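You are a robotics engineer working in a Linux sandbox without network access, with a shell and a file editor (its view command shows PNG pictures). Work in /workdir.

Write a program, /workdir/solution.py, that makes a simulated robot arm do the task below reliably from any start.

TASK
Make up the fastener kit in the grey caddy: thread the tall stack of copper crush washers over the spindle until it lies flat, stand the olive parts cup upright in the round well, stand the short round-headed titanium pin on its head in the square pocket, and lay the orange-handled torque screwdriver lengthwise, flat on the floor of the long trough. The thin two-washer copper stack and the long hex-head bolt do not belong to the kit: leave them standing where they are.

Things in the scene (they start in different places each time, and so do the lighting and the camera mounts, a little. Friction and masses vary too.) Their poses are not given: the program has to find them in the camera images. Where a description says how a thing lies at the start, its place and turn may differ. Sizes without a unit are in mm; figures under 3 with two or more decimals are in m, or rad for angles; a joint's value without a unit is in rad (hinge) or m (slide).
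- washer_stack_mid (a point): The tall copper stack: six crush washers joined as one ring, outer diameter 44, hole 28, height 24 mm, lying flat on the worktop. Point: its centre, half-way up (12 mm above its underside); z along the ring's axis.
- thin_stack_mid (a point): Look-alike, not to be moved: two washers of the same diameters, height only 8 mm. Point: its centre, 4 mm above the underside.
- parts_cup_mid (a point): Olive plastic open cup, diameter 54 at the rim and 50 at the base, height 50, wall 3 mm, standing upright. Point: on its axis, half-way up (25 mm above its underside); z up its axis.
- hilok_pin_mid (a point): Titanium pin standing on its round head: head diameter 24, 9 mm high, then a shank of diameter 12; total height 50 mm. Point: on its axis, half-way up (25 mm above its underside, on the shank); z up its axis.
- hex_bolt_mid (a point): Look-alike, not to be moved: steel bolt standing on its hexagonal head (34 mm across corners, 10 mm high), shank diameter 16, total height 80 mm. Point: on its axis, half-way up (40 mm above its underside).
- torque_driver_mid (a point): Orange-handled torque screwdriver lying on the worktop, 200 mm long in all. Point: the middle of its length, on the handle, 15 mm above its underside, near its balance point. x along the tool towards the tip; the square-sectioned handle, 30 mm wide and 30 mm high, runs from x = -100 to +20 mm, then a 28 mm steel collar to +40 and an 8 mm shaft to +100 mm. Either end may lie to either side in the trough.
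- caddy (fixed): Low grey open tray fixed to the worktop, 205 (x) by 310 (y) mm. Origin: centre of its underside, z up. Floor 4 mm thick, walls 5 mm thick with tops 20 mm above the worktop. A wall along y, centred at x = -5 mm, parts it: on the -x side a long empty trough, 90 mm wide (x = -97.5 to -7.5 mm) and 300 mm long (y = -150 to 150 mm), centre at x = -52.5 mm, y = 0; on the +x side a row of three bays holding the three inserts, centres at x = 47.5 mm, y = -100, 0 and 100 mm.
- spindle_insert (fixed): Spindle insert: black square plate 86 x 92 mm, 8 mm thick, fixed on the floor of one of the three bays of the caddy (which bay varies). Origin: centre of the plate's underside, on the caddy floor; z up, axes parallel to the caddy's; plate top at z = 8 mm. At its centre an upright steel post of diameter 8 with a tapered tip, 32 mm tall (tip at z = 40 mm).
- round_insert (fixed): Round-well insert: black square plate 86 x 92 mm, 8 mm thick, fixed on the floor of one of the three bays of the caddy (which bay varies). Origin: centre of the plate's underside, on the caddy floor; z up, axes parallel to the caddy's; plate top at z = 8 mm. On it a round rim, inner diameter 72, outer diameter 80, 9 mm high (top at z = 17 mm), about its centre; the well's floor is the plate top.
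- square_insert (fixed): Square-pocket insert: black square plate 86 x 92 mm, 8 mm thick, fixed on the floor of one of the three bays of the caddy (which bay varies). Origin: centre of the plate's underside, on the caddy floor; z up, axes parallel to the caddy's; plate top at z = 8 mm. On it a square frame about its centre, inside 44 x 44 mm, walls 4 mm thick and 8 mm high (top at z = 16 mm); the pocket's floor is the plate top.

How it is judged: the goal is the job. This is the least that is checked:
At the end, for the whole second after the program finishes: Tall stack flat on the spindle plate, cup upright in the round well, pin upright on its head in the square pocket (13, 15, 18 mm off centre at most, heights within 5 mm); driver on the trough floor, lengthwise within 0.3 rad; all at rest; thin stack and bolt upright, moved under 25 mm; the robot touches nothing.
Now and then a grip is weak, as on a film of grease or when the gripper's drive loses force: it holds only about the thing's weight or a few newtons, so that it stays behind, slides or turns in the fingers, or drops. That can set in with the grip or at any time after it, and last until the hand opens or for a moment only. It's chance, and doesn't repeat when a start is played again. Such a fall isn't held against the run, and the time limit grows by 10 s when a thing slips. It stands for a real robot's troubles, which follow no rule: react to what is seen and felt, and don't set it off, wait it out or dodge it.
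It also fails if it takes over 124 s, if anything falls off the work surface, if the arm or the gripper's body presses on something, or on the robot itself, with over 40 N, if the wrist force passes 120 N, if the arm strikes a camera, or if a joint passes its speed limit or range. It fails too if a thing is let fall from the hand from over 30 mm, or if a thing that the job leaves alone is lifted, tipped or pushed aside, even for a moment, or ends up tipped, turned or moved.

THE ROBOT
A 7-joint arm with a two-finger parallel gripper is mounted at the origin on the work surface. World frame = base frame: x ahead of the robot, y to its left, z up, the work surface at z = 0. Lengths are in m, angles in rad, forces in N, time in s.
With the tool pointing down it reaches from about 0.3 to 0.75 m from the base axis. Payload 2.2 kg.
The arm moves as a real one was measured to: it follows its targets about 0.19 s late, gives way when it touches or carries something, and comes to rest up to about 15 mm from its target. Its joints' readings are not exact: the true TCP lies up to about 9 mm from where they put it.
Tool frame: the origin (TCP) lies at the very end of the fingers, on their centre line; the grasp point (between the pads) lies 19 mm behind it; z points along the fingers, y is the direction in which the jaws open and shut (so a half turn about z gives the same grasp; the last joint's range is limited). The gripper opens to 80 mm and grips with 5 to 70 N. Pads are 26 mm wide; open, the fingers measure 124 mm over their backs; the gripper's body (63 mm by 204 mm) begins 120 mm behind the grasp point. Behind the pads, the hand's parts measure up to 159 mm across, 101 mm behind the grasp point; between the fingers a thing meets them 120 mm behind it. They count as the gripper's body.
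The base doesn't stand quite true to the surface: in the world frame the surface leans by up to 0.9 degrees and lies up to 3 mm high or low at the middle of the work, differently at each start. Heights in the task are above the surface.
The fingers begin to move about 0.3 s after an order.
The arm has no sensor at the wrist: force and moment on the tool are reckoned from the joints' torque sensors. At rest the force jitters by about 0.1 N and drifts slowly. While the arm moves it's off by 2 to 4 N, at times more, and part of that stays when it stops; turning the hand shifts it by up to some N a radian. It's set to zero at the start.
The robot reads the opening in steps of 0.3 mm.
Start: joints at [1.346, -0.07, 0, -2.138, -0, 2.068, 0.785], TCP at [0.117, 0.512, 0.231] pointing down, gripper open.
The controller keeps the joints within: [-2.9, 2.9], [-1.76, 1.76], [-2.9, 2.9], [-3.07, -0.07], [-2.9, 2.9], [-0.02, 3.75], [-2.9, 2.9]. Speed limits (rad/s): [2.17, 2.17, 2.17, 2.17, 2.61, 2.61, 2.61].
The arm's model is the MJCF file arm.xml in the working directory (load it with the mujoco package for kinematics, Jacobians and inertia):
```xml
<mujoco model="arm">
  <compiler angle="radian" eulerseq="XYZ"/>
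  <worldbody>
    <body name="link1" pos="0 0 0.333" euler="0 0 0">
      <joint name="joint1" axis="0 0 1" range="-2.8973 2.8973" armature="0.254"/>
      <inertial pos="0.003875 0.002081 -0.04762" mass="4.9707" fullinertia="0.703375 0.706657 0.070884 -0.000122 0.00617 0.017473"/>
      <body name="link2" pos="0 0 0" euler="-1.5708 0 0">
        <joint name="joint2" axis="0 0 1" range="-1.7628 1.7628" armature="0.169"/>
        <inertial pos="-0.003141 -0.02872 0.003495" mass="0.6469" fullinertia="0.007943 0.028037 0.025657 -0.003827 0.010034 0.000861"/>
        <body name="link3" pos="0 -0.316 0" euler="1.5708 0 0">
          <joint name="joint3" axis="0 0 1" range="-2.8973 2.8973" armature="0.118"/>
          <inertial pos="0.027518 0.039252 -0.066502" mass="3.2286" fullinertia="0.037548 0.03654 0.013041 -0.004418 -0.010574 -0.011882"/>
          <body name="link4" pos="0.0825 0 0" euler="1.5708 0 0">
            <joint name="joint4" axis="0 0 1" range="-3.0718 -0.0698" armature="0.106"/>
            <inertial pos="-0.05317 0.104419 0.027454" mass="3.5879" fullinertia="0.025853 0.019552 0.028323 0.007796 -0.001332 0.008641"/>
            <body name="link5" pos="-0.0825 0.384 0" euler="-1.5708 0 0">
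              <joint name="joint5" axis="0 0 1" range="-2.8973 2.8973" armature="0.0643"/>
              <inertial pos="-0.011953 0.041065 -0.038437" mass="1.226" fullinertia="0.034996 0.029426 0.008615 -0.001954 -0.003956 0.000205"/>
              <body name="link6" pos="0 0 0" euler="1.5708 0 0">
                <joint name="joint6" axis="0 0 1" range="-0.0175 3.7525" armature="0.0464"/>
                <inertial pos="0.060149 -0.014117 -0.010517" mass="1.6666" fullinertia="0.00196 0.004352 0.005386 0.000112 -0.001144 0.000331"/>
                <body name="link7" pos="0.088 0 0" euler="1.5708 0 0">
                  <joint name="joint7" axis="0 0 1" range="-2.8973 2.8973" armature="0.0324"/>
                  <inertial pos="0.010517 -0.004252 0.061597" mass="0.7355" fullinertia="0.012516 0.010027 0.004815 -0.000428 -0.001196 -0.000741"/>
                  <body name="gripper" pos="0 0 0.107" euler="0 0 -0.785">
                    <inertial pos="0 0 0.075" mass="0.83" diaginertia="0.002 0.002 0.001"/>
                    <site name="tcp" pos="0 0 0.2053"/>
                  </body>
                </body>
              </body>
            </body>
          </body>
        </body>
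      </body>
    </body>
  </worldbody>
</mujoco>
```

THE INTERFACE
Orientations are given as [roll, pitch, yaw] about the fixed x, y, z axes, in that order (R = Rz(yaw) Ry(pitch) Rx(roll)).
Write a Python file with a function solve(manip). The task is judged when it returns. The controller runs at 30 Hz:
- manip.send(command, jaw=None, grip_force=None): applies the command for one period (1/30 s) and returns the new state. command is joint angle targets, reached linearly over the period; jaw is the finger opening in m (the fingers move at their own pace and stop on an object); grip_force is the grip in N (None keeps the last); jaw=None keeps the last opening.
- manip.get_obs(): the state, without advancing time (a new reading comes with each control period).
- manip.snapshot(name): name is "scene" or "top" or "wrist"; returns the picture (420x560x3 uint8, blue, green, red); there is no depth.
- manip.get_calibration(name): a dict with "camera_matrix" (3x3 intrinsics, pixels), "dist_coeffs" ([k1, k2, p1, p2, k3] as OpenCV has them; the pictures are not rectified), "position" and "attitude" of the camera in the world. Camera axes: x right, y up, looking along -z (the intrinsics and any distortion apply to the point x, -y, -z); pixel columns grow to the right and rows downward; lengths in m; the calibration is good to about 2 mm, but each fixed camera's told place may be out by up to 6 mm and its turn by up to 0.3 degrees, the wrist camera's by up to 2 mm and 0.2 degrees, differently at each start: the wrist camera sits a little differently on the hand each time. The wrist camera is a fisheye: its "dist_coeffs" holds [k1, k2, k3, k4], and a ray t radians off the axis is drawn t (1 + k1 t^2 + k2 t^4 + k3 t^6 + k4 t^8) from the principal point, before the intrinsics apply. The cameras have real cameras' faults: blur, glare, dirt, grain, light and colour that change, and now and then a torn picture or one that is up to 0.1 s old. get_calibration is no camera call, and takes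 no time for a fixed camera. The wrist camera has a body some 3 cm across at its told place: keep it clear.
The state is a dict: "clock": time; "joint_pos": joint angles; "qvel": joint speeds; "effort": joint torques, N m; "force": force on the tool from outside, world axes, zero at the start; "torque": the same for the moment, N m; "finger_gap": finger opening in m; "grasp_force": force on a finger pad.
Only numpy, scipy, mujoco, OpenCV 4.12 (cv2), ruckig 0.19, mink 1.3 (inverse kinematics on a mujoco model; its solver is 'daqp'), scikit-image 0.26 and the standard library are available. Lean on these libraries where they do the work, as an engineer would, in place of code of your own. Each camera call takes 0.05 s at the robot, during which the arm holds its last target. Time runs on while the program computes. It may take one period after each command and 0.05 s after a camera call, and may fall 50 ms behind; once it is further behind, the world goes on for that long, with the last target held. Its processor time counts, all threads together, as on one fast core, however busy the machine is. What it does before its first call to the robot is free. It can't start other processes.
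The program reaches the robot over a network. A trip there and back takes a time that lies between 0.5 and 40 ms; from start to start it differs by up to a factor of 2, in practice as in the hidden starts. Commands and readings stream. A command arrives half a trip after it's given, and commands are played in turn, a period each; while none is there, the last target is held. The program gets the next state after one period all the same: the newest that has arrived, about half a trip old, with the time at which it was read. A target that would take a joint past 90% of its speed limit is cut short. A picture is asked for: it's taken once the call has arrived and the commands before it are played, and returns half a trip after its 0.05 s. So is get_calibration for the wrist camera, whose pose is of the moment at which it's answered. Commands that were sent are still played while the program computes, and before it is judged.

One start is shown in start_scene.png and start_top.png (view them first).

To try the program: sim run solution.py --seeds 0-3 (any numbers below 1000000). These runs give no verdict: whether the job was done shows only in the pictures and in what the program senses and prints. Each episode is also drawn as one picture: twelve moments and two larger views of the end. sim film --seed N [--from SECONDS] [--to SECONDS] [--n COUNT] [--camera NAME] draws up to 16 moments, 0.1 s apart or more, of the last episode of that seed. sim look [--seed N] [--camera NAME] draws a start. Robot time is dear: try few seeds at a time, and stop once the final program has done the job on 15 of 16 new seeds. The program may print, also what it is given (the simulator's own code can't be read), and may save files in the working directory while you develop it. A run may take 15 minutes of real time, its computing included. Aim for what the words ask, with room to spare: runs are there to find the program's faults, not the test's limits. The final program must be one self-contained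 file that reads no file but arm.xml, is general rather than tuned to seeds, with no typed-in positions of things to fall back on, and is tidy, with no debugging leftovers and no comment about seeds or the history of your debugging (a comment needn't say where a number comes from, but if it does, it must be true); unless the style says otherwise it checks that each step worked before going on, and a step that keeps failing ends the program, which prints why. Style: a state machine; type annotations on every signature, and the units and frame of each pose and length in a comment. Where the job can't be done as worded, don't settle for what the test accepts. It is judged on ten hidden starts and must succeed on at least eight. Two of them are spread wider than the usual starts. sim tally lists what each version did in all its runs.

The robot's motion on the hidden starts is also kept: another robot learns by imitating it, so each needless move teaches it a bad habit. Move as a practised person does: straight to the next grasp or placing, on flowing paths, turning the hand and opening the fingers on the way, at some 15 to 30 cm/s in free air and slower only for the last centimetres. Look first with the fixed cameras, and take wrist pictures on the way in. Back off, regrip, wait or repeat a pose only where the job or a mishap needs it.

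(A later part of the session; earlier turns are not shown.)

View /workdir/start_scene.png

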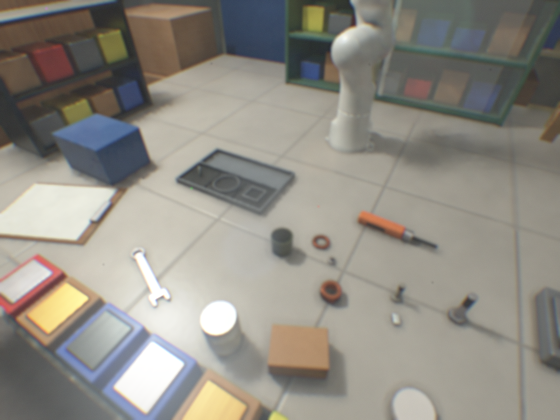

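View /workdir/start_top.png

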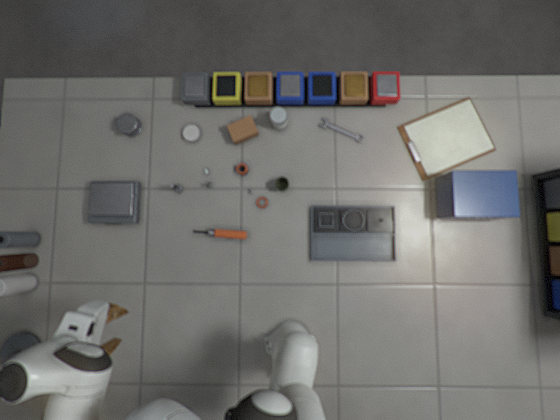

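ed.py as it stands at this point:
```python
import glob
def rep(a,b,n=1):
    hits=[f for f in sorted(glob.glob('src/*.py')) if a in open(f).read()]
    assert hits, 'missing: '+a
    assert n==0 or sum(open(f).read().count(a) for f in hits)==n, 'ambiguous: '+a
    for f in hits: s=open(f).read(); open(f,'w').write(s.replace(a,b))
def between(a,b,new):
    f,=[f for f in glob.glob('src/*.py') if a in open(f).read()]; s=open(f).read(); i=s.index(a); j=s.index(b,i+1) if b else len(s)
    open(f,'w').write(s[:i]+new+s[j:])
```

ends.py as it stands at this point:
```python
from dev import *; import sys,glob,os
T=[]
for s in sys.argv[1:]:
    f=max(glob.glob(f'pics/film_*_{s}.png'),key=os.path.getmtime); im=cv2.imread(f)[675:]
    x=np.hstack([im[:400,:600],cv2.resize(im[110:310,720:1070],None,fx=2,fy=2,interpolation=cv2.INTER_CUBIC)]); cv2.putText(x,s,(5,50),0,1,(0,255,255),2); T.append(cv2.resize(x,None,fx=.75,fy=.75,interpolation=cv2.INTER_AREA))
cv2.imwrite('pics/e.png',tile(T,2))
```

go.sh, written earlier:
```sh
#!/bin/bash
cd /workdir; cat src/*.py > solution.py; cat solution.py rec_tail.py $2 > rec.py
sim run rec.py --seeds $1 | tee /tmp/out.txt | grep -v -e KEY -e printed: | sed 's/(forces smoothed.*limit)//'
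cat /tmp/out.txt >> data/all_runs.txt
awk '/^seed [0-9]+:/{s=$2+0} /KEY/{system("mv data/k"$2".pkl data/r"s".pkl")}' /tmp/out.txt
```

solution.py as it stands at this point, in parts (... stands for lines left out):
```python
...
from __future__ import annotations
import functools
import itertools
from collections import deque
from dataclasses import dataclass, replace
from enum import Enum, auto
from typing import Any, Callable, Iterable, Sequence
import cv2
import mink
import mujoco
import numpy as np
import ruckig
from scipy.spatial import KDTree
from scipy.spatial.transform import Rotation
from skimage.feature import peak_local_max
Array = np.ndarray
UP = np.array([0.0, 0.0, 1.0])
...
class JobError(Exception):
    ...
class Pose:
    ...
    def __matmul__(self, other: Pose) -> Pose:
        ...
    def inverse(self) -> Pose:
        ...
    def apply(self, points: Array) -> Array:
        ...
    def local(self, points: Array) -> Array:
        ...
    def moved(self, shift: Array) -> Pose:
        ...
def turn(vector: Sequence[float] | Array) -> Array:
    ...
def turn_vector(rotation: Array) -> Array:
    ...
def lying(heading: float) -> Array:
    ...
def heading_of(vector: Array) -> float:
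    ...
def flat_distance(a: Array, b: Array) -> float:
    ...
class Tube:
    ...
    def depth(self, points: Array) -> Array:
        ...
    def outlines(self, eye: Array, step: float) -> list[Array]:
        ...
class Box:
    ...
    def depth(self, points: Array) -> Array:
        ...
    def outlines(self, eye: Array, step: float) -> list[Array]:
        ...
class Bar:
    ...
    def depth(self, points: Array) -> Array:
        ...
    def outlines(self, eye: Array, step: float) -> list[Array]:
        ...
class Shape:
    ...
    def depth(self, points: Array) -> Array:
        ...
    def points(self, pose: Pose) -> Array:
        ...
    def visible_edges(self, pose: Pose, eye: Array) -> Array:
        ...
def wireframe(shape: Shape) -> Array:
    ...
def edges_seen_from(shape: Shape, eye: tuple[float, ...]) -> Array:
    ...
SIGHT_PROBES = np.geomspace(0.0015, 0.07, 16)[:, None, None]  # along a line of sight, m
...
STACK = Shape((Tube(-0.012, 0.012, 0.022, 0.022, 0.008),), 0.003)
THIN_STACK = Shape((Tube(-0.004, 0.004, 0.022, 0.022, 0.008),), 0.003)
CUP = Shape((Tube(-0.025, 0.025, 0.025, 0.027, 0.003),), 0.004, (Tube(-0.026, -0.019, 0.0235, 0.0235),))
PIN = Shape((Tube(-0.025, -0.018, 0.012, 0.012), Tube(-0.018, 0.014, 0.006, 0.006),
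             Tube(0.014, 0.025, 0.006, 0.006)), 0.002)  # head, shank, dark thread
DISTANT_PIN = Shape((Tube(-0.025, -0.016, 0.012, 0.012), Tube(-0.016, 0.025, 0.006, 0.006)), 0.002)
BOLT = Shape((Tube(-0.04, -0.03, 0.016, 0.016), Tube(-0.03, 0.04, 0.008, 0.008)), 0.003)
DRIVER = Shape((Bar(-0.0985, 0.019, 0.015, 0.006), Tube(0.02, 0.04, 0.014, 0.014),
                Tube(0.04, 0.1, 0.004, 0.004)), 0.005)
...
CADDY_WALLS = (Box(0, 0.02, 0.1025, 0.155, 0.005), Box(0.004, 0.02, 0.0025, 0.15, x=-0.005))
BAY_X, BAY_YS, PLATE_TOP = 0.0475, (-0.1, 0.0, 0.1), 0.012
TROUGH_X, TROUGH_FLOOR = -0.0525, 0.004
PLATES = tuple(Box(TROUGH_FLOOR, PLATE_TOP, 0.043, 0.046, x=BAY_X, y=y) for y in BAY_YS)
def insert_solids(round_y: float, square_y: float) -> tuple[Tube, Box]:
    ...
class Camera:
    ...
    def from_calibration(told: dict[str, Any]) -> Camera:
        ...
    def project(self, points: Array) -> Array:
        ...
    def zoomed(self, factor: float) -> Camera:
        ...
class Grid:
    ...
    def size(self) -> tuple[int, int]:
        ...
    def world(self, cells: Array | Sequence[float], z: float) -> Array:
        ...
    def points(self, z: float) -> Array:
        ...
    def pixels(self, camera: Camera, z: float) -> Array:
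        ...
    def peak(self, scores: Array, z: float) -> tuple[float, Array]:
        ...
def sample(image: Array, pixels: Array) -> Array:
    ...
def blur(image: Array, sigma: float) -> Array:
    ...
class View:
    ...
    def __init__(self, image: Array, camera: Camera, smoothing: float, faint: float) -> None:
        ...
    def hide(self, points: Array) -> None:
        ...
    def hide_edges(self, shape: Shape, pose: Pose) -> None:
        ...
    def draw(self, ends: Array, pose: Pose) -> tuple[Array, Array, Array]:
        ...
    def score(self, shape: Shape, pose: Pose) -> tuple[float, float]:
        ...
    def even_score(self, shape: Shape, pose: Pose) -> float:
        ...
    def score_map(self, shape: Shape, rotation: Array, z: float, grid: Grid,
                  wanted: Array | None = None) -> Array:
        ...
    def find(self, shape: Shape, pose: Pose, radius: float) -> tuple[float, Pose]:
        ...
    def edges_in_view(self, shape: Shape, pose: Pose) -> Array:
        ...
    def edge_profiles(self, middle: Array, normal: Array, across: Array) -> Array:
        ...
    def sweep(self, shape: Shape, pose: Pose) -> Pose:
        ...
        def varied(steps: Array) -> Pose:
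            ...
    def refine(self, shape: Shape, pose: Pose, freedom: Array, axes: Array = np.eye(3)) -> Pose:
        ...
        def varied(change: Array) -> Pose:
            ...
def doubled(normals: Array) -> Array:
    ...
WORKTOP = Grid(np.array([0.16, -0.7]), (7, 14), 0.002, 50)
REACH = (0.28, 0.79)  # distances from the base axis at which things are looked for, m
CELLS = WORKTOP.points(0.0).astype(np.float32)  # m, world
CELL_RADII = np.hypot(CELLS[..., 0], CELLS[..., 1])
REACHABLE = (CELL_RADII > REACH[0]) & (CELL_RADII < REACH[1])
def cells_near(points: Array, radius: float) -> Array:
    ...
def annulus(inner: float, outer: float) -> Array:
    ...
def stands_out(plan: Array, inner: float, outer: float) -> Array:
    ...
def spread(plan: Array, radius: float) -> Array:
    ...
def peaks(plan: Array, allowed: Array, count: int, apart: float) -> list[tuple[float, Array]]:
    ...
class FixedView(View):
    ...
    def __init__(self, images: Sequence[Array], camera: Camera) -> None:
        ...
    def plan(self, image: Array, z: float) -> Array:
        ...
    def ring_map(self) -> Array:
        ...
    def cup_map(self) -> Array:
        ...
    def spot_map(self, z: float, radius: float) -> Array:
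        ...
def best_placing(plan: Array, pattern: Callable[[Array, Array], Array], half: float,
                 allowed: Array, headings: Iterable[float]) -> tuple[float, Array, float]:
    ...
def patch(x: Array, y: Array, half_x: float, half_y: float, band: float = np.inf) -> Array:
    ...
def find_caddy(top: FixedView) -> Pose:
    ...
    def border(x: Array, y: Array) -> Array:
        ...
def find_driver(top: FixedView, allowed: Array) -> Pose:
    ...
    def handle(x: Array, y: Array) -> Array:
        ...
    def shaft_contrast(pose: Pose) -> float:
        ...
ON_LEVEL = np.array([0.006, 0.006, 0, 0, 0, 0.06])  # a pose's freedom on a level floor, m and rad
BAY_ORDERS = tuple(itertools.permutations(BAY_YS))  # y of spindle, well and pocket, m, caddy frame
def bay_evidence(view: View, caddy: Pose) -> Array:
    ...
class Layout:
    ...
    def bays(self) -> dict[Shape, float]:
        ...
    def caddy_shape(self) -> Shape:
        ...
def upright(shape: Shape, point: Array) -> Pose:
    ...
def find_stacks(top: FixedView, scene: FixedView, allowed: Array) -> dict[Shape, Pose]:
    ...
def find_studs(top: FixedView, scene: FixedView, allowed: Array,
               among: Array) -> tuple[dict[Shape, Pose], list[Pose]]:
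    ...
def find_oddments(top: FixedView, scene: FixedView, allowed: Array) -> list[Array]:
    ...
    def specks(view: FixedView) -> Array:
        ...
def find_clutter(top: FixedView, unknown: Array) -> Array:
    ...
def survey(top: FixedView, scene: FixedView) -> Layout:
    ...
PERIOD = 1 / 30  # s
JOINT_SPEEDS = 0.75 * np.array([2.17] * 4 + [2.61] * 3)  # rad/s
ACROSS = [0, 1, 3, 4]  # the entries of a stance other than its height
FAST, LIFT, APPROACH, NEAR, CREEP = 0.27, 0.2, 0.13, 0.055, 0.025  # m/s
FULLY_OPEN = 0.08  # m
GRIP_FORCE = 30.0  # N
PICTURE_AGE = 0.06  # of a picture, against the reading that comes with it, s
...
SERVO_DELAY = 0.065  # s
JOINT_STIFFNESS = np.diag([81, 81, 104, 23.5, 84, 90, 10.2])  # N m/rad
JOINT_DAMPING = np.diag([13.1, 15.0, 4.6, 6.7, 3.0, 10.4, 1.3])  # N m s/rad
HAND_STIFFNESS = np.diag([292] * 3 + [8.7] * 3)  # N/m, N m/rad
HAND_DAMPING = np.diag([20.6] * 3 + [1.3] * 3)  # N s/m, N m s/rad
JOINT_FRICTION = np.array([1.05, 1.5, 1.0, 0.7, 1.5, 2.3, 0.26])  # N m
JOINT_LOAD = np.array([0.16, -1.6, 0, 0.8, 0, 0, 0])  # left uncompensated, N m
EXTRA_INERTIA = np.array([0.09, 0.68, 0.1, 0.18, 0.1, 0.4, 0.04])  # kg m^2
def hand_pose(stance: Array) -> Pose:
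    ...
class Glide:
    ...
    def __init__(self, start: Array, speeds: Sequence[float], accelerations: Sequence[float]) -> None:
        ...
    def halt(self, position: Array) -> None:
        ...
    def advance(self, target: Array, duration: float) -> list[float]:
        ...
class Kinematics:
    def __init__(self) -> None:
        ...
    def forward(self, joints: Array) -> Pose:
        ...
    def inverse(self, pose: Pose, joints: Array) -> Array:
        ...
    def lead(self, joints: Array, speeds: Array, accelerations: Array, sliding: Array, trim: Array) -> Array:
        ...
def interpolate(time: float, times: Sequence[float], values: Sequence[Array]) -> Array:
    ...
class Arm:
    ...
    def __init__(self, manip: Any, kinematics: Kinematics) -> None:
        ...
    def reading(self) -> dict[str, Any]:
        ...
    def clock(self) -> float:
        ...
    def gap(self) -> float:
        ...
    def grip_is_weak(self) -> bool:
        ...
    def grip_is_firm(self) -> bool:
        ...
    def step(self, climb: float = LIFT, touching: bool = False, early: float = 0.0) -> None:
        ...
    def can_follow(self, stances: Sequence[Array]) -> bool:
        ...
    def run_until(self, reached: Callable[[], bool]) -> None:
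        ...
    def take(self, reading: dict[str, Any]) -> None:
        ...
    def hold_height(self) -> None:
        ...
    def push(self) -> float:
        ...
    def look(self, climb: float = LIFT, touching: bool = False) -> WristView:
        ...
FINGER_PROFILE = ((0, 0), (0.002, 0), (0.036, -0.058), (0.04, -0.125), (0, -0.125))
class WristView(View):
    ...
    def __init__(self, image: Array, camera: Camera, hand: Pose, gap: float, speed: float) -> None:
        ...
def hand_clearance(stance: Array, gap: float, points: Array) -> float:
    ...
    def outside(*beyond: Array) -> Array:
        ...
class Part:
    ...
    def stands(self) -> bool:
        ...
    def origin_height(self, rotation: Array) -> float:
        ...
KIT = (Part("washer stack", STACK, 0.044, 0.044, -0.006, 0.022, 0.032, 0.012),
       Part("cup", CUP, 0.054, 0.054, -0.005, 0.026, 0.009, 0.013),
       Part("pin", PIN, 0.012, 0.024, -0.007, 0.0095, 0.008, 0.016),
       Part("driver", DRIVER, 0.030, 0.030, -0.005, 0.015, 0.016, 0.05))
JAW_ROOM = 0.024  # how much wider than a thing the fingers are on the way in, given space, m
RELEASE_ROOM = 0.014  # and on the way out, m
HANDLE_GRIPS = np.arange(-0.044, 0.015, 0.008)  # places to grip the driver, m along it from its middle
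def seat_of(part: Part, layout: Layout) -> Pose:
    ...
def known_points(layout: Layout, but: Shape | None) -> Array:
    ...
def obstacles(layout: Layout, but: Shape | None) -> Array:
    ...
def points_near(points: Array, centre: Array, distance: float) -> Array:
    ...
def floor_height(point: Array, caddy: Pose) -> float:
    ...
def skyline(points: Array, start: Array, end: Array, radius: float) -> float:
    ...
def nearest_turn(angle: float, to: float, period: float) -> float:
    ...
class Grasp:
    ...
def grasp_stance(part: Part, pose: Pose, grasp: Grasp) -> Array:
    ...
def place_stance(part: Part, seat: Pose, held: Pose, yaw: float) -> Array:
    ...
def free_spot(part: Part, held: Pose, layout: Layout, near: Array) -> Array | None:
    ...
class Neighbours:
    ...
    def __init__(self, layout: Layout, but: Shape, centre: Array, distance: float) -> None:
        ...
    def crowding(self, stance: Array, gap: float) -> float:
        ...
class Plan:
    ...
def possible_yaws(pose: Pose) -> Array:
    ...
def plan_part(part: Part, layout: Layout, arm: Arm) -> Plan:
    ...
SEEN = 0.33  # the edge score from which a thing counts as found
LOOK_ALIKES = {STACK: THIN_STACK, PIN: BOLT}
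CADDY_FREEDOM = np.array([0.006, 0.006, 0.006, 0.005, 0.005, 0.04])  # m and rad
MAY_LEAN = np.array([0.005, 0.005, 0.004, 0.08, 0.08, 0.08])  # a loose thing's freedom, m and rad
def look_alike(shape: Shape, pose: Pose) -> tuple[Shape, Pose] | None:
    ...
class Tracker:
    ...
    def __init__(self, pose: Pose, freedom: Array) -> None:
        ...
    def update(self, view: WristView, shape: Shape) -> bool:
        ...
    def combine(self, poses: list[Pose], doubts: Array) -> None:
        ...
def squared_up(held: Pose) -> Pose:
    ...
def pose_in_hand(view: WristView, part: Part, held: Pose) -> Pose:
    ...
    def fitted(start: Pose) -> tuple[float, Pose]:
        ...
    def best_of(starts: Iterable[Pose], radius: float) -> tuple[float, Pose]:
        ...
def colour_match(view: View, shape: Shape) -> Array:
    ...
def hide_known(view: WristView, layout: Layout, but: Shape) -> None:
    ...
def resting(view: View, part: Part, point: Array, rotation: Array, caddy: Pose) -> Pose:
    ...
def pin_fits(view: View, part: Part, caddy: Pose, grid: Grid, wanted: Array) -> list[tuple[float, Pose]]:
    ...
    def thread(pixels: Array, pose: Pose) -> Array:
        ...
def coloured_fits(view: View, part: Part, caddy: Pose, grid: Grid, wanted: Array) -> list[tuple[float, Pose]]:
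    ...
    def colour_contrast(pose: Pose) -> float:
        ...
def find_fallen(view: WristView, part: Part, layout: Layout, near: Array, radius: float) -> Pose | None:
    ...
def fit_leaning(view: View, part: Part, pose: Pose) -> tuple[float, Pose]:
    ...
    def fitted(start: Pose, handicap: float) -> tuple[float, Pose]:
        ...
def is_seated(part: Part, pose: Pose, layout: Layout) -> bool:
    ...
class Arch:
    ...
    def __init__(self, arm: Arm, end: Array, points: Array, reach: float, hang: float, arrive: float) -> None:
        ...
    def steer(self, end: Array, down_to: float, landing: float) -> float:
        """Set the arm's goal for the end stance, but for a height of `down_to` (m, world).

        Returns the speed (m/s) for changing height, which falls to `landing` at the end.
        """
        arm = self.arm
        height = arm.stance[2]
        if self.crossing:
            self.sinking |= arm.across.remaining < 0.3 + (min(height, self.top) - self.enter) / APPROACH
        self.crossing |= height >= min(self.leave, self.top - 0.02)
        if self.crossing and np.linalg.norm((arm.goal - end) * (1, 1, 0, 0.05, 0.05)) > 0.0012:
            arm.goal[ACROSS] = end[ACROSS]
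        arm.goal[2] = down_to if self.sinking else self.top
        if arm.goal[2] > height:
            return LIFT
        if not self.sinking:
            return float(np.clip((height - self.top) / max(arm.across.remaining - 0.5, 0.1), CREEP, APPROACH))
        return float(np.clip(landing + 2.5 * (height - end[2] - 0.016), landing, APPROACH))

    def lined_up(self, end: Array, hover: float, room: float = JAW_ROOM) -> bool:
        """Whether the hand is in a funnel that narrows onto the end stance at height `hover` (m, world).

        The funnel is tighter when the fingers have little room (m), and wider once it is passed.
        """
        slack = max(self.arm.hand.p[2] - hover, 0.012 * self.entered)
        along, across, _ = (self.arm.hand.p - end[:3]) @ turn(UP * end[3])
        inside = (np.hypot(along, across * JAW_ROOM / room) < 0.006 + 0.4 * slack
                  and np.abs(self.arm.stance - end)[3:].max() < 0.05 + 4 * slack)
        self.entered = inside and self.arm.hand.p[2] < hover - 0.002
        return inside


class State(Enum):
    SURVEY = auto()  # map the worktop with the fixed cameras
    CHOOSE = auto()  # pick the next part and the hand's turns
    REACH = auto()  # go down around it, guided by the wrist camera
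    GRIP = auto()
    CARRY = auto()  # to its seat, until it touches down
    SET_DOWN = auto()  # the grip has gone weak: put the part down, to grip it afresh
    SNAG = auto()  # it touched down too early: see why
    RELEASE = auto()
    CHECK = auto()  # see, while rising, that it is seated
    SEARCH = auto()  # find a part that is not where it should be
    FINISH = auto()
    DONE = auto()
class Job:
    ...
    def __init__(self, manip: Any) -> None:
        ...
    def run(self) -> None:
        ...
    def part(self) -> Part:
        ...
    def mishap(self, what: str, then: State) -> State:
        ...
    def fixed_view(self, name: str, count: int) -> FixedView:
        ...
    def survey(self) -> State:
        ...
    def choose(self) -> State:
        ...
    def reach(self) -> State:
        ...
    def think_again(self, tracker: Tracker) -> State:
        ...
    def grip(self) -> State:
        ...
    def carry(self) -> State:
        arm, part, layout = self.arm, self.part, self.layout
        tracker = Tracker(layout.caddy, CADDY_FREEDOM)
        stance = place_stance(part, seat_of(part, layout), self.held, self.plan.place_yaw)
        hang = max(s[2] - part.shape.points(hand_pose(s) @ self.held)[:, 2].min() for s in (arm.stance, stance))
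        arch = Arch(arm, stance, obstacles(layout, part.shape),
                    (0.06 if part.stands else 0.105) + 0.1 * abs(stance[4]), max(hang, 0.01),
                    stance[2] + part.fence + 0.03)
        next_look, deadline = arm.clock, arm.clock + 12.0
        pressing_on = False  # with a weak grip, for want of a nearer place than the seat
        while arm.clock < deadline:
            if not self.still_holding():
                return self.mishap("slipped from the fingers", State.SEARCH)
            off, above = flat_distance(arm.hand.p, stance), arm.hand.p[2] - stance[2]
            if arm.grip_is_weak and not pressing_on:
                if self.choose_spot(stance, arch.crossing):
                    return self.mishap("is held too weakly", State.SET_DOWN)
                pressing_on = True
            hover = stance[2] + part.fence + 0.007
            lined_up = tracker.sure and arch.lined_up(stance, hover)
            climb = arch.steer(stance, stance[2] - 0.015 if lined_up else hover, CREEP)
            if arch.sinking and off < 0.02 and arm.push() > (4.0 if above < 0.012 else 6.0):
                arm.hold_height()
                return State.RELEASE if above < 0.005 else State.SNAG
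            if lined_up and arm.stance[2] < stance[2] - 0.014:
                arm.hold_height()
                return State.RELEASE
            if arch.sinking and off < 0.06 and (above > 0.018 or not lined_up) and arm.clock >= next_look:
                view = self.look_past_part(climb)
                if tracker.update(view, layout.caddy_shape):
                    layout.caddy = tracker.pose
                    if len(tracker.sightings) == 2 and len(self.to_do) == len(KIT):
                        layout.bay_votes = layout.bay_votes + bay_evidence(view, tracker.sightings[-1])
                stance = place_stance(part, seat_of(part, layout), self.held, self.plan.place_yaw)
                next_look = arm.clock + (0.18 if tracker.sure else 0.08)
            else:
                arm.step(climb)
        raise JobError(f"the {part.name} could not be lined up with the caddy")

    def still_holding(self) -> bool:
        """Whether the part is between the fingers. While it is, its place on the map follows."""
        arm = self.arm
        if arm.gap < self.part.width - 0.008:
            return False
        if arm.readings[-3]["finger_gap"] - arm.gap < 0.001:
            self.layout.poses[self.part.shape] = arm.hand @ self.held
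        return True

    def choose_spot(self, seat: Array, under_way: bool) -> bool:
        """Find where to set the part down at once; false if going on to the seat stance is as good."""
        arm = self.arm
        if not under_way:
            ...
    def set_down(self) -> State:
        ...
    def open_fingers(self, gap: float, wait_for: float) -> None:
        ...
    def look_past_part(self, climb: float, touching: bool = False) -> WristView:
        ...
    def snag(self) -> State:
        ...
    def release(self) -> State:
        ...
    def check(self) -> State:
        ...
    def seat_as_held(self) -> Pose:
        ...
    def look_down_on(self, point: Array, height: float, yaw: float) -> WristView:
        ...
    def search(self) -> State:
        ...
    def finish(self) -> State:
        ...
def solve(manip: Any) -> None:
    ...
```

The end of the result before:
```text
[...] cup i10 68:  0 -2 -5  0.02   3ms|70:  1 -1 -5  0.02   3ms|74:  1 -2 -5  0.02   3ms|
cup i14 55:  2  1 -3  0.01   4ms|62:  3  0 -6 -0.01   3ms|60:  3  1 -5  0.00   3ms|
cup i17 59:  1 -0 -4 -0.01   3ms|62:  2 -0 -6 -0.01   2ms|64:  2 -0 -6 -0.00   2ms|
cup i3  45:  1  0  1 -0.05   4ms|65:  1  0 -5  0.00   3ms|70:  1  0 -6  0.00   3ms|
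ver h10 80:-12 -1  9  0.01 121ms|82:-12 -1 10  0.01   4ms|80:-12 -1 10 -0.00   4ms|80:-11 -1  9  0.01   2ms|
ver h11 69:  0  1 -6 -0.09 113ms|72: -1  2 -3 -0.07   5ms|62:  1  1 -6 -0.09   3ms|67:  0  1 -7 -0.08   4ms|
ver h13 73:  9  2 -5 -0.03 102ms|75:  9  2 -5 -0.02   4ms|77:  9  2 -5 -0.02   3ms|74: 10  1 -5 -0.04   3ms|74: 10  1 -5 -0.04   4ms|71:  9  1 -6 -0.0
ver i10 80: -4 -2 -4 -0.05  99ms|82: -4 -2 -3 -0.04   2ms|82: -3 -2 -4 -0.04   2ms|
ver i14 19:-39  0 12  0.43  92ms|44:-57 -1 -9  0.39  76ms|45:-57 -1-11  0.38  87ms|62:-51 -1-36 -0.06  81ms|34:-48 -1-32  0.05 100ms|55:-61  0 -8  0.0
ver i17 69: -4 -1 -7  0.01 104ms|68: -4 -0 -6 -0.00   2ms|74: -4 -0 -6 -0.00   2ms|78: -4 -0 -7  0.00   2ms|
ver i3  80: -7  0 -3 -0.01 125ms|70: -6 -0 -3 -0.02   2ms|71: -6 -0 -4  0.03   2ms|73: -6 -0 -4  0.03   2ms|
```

```bash
cd /workdir && python show.py 17 0 43 | head -1; python stats.py 3 10 14 17 | cut -c1-200
```

View /workdir/pics/p.png

```text
0.0:survey 1.2:choose 1.4:reach 4.1:grip 4.7:carry 9.3:release 9.7:check 10.2:choose 10.2:reach 12.4:grip 13.1:carry 17.5:release 17.9:check 18.3:choose 18.4:reach 22.6:grip 23.3:carry 28.0:release 28.4:check 28.8:choose 28.9:reach 31.5:grip 32.1:carry 32.9:set_down 35.8:reach 36.0:grip 36.7:carry 40.1:release 40.5:check 40.9:choose 40.9:finish
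cup      3 tips: est  19.7 inhand  19.2 contact  18.3 | xy [1.3 0.1] gap 50.0 knock 1.5 seat -1,-1 zs [-0.2 -1.   4.2  3.5] sc [60, 60, 72, 69] cad [3.  3.7 3.3]
cup     10 tips: est  19.6 inhand  23.7 contact  19.2 | xy [-1.2 -0.8] gap 50.7 knock 0.6 seat 0,1 zs [1.  2.6 3.7] sc [65, 69, 77] cad [1.8 1.7 2.3]
cup     14 tips: est  19.2 inhand  19.5 contact  20.9 | xy [2.8 0.6] gap 50.0 knock 1.4 seat -1,-1 zs [2.4 2.9 4.9 4.6] sc [60, 58, 69, 72] cad [4.8 4.9 5.1]
cup     17 tips: est  19.4 inhand  19.3 contact  17.4 | xy [ 1.6 -0.4] gap 51.0 knock 0.9 seat -0,-1 zs [11.5  9.5 11.9 12.2] sc [67, 69, 68, 71] cad [6.4 5.8 4. ]
driver   3 tips: est   9.8 inhand  11.4 contact   1.2 | xy [-6.2 -0.1] gap 27.8 knock 0.5 seat 2,-7 zs [ 2.7 -1.2  2.1] sc [56, 76, 73] cad [11.9 10.9 11.2  7.7]
driver  10 tips: est   9.2 inhand  11.0 contact   9.7 | xy [-3.4 -1.8] gap 27.8 knock 0.7 seat 1,-1 zs [9.2 8.1 8.1] sc [65, 66, 80] cad [3.  3.9 4.5]
driver  14 tips: est   8.0 inhand  15.4 contact  -0.1 | xy [-54.5   0.1] gap 28.1 knock 0.7 seat 3,-4 zs [ 8.7  2.1 -3.1 -2.4 -2.4 -1.2 -1.6] sc [40, 42, 41, 57, 54, 57, 73] cad [ 5.   4.9  6.5  7.5  
driver  17 tips: est   8.8 inhand   8.5 contact   5.5 | xy [-4.  -0.5] gap 27.8 knock 1.5 seat 0,0 zs [8.8 9.4 5.6 6.4] sc [70, 72, 76, 78] cad [2.4 2.8 3.7 3.6]
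pin      3 tips: est  17.4 inhand   nan contact   7.6 | xy [nan nan] gap 9.2 knock 1.2 seat 0,-1 zs [1.5 1.8 3.4 3.4] sc [28, 42, 50, 58] cad [10.4  8.6  9.5 10.6]
pin     10 tips: est  17.1 inhand   nan contact  12.8 | xy [nan nan] gap 9.2 knock 0.5 seat -1,0 zs [2.2 3.8 3.3] sc [37, 51, 59] cad [6.6 5.4 6.4]
pin     14 tips: est  16.9 inhand   nan contact  14.9 | xy [nan nan] gap 9.2 knock 0.5 seat -1,1 zs [2.2 4.1 3.9] sc [34, 45, 55] cad [8.6 9.1 8.2]
pin     17 tips: est  19.6 inhand   nan contact  16.7 | xy [nan nan] gap 7.5 knock 2.3 seat 1,-0 zs [3.4 3.5] sc [65, 60] cad [2.6 1.8 3.3]
stack    3 tips: est   5.6 inhand   7.2 contact   4.6 | xy [-0.8  0.6] gap 40.5 knock 1.2 seat 1,1 zs [3.5 4.3 5.1 3.2] sc [69, 68, 68, 65] cad [2.2 1.2 3.4 2.3]
stack   10 tips: est   5.1 inhand   7.2 contact   4.0 | xy [-0.8 -1.3] gap 40.5 knock 1.9 seat -1,1 zs [10.5  6.6  7.4  8.4] sc [59, 63, 58, 58] cad [3.7 4.6 4.6 4. ]
stack   14 tips: est   5.4 inhand  10.7 contact   5.0 | xy [-3.9  0.7] gap 41.2 knock 0.9 seat 1,0 zs [4.5 3.1 2.7 2.9] sc [67, 68, 67, 62] cad [8.1 7.6 2.4 6.8]
stack   17 tips: est   5.7 inhand  10.5 contact   5.7 | xy [0.8 0.2] gap 40.9 knock 1.5 seat -0,0 zs [9.3 8.9 5.5] sc [60, 66, 62] cad [2.5 2.8 1.6 1. ]
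```

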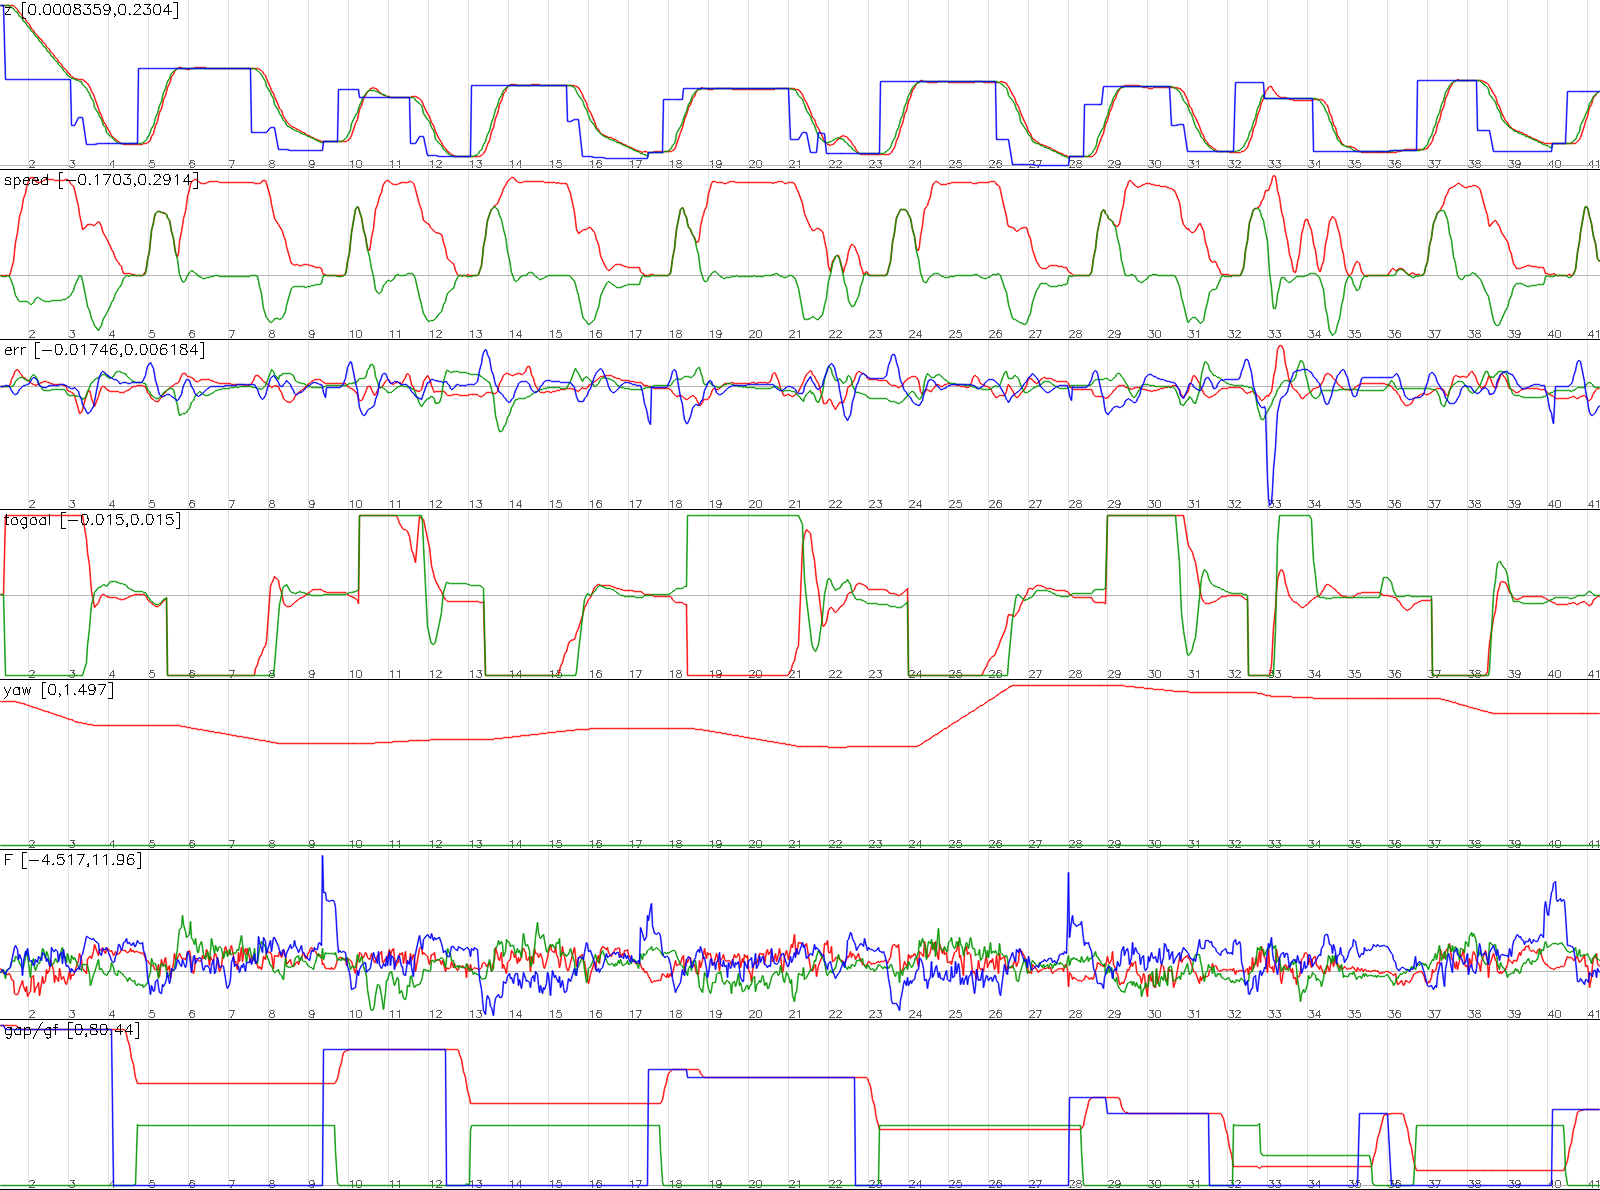

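```bash
cd /workdir && python - <<'E'
from ed import *
between('        slack = max(self.arm.hand.p[2] - hover, 0.012','class State','''        arm = self.arm
        slack = max(arm.hand.p[2] - hover, 0.0)
        along, across, _ = (arm.hand.p - end[:3]) @ turn(UP * end[3])
        off = np.hypot(along, across * JAW_ROOM / room) - (0.011 if self.entered else 0.006)
        in_time = arm.across.remaining < 0.2 + slack / APPROACH
        turned = np.abs(arm.stance - end)[3:].max() < (0.1 if self.entered else 0.05) + 4 * slack
        inside = turned and off < 0.4 * slack * in_time
        self.entered = inside and arm.stance[2] < hover - 0.002
        return inside


''')
rep('(0.06 if part.stands else 0.105) + 0.1 * abs(stance[4]), max(hang, 0.01),','(0.06 if part.stands else 0.1 + abs(self.held.p[0])) + 0.1 * abs(stance[4]), max(hang, 0.01),')
E
./go.sh 6,9,20 f1.py;  ./go.sh 7,8,21 f2.py; sim tally | tail -3;  python ends.py 6 9 20 7 8 21
```

View /workdir/pics/e.png

```text
seed 6: ran (40.98 s, 2.93 s of it while the program computed)
  peaks : {'wrist_N': 4.24, 'joint_speed': 0.37}
    5.3 s: the driver is held too weakly
    34.1 s: the pin is held too weakly
    36.4 s: the pin is held too weakly
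    Stopped: the pin lies where the hand cannot right it.
seed 9: ran (56.0 s, 4.25 s of it while the program computed)
  peaks : {'wrist_N': 7.93, 'joint_speed': 0.44}
    22.0 s: the pin is held too weakly
    29.4 s: the driver is held too weakly
    41.8 s: the pin was not gripped: the fingers closed to 3 mm
    The kit is complete.
seed 20: ran (73.59 s, 10.26 s of it while the program computed)
  peaks : {'wrist_N': 4.85, 'joint_speed': 0.49}
    24.0 s: the driver is held too weakly
    39.1 s: the pin is held too weakly
    45.2 s: the pin was not gripped: the fingers closed to 3 mm
    51.5 s: the pin is not where it was thought to be
    58.0 s: the pin was not gripped: the fingers closed to 3 mm
    64.6 s: the pin was not gripped: the fingers closed to 3 mm
    72.3 s: the pin was not gripped: the fingers closed to 3 mm
    Stopped: the pin keeps failing; last, it was not gripped: the fingers closed to 3 mm.
seed 6 drawn, picture: /workdir/pics/film_48_6.png
seed 9 drawn, picture: /workdir/pics/film_48_9.png
seed 20 drawn, picture: /workdir/pics/film_48_20.png
3 run
seed 7: ran (66.13 s, 2.52 s of it while the program computed)
  peaks : {'wrist_N': 21.93, 'joint_speed': 0.75}
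    14.6 s: the washer stack slipped from the fingers
    22.4 s: the cup slipped from the fingers
    49.4 s: the cup is not seated
    The kit is complete.
seed 8: ran (53.08 s, 2.3 s of it while the program computed)
  peaks : {'wrist_N': 12.92, 'joint_speed': 0.54}
    7.9 s: the washer stack slipped from the fingers
    38.5 s: the cup slipped from the fingers
    The kit is complete.
seed 21: ran (84.89 s, 3.38 s of it while the program computed)
  peaks : {'wrist_N': 6.01, 'joint_speed': 0.76}
    7.0 s: the cup slipped from the fingers
    22.3 s: the washer stack is held too weakly
    48.7 s: the washer stack is held too weakly
    59.8 s: the pin has been knocked out of place
    68.1 s: the washer stack has been knocked out of place
    78.0 s: the washer stack has been knocked out of place
    80.7 s: the washer stack has been knocked out of place
    83.5 s: the washer stack has been knocked out of place
    Stopped: the washer stack keeps failing; last, it has been knocked out of place.
seed 7 drawn, picture: /workdir/pics/film_51_7.png
seed 8 drawn, picture: /workdir/pics/film_51_8.png
seed 21 drawn, picture: /workdir/pics/film_51_21.png
3 run
version 12, rec.py: 3 runs, on seeds 6,9,20; peak wrist force 8 N, highest fall 96 mm, largest shift of a thing to be left alone 1 mm
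version 13, rec.py: 3 runs, on seeds 7-8,21; peak wrist force 22 N, highest fall 84 mm, largest shift of a thing to be left alone 12 mm
The program as it stands hasn't run.
```

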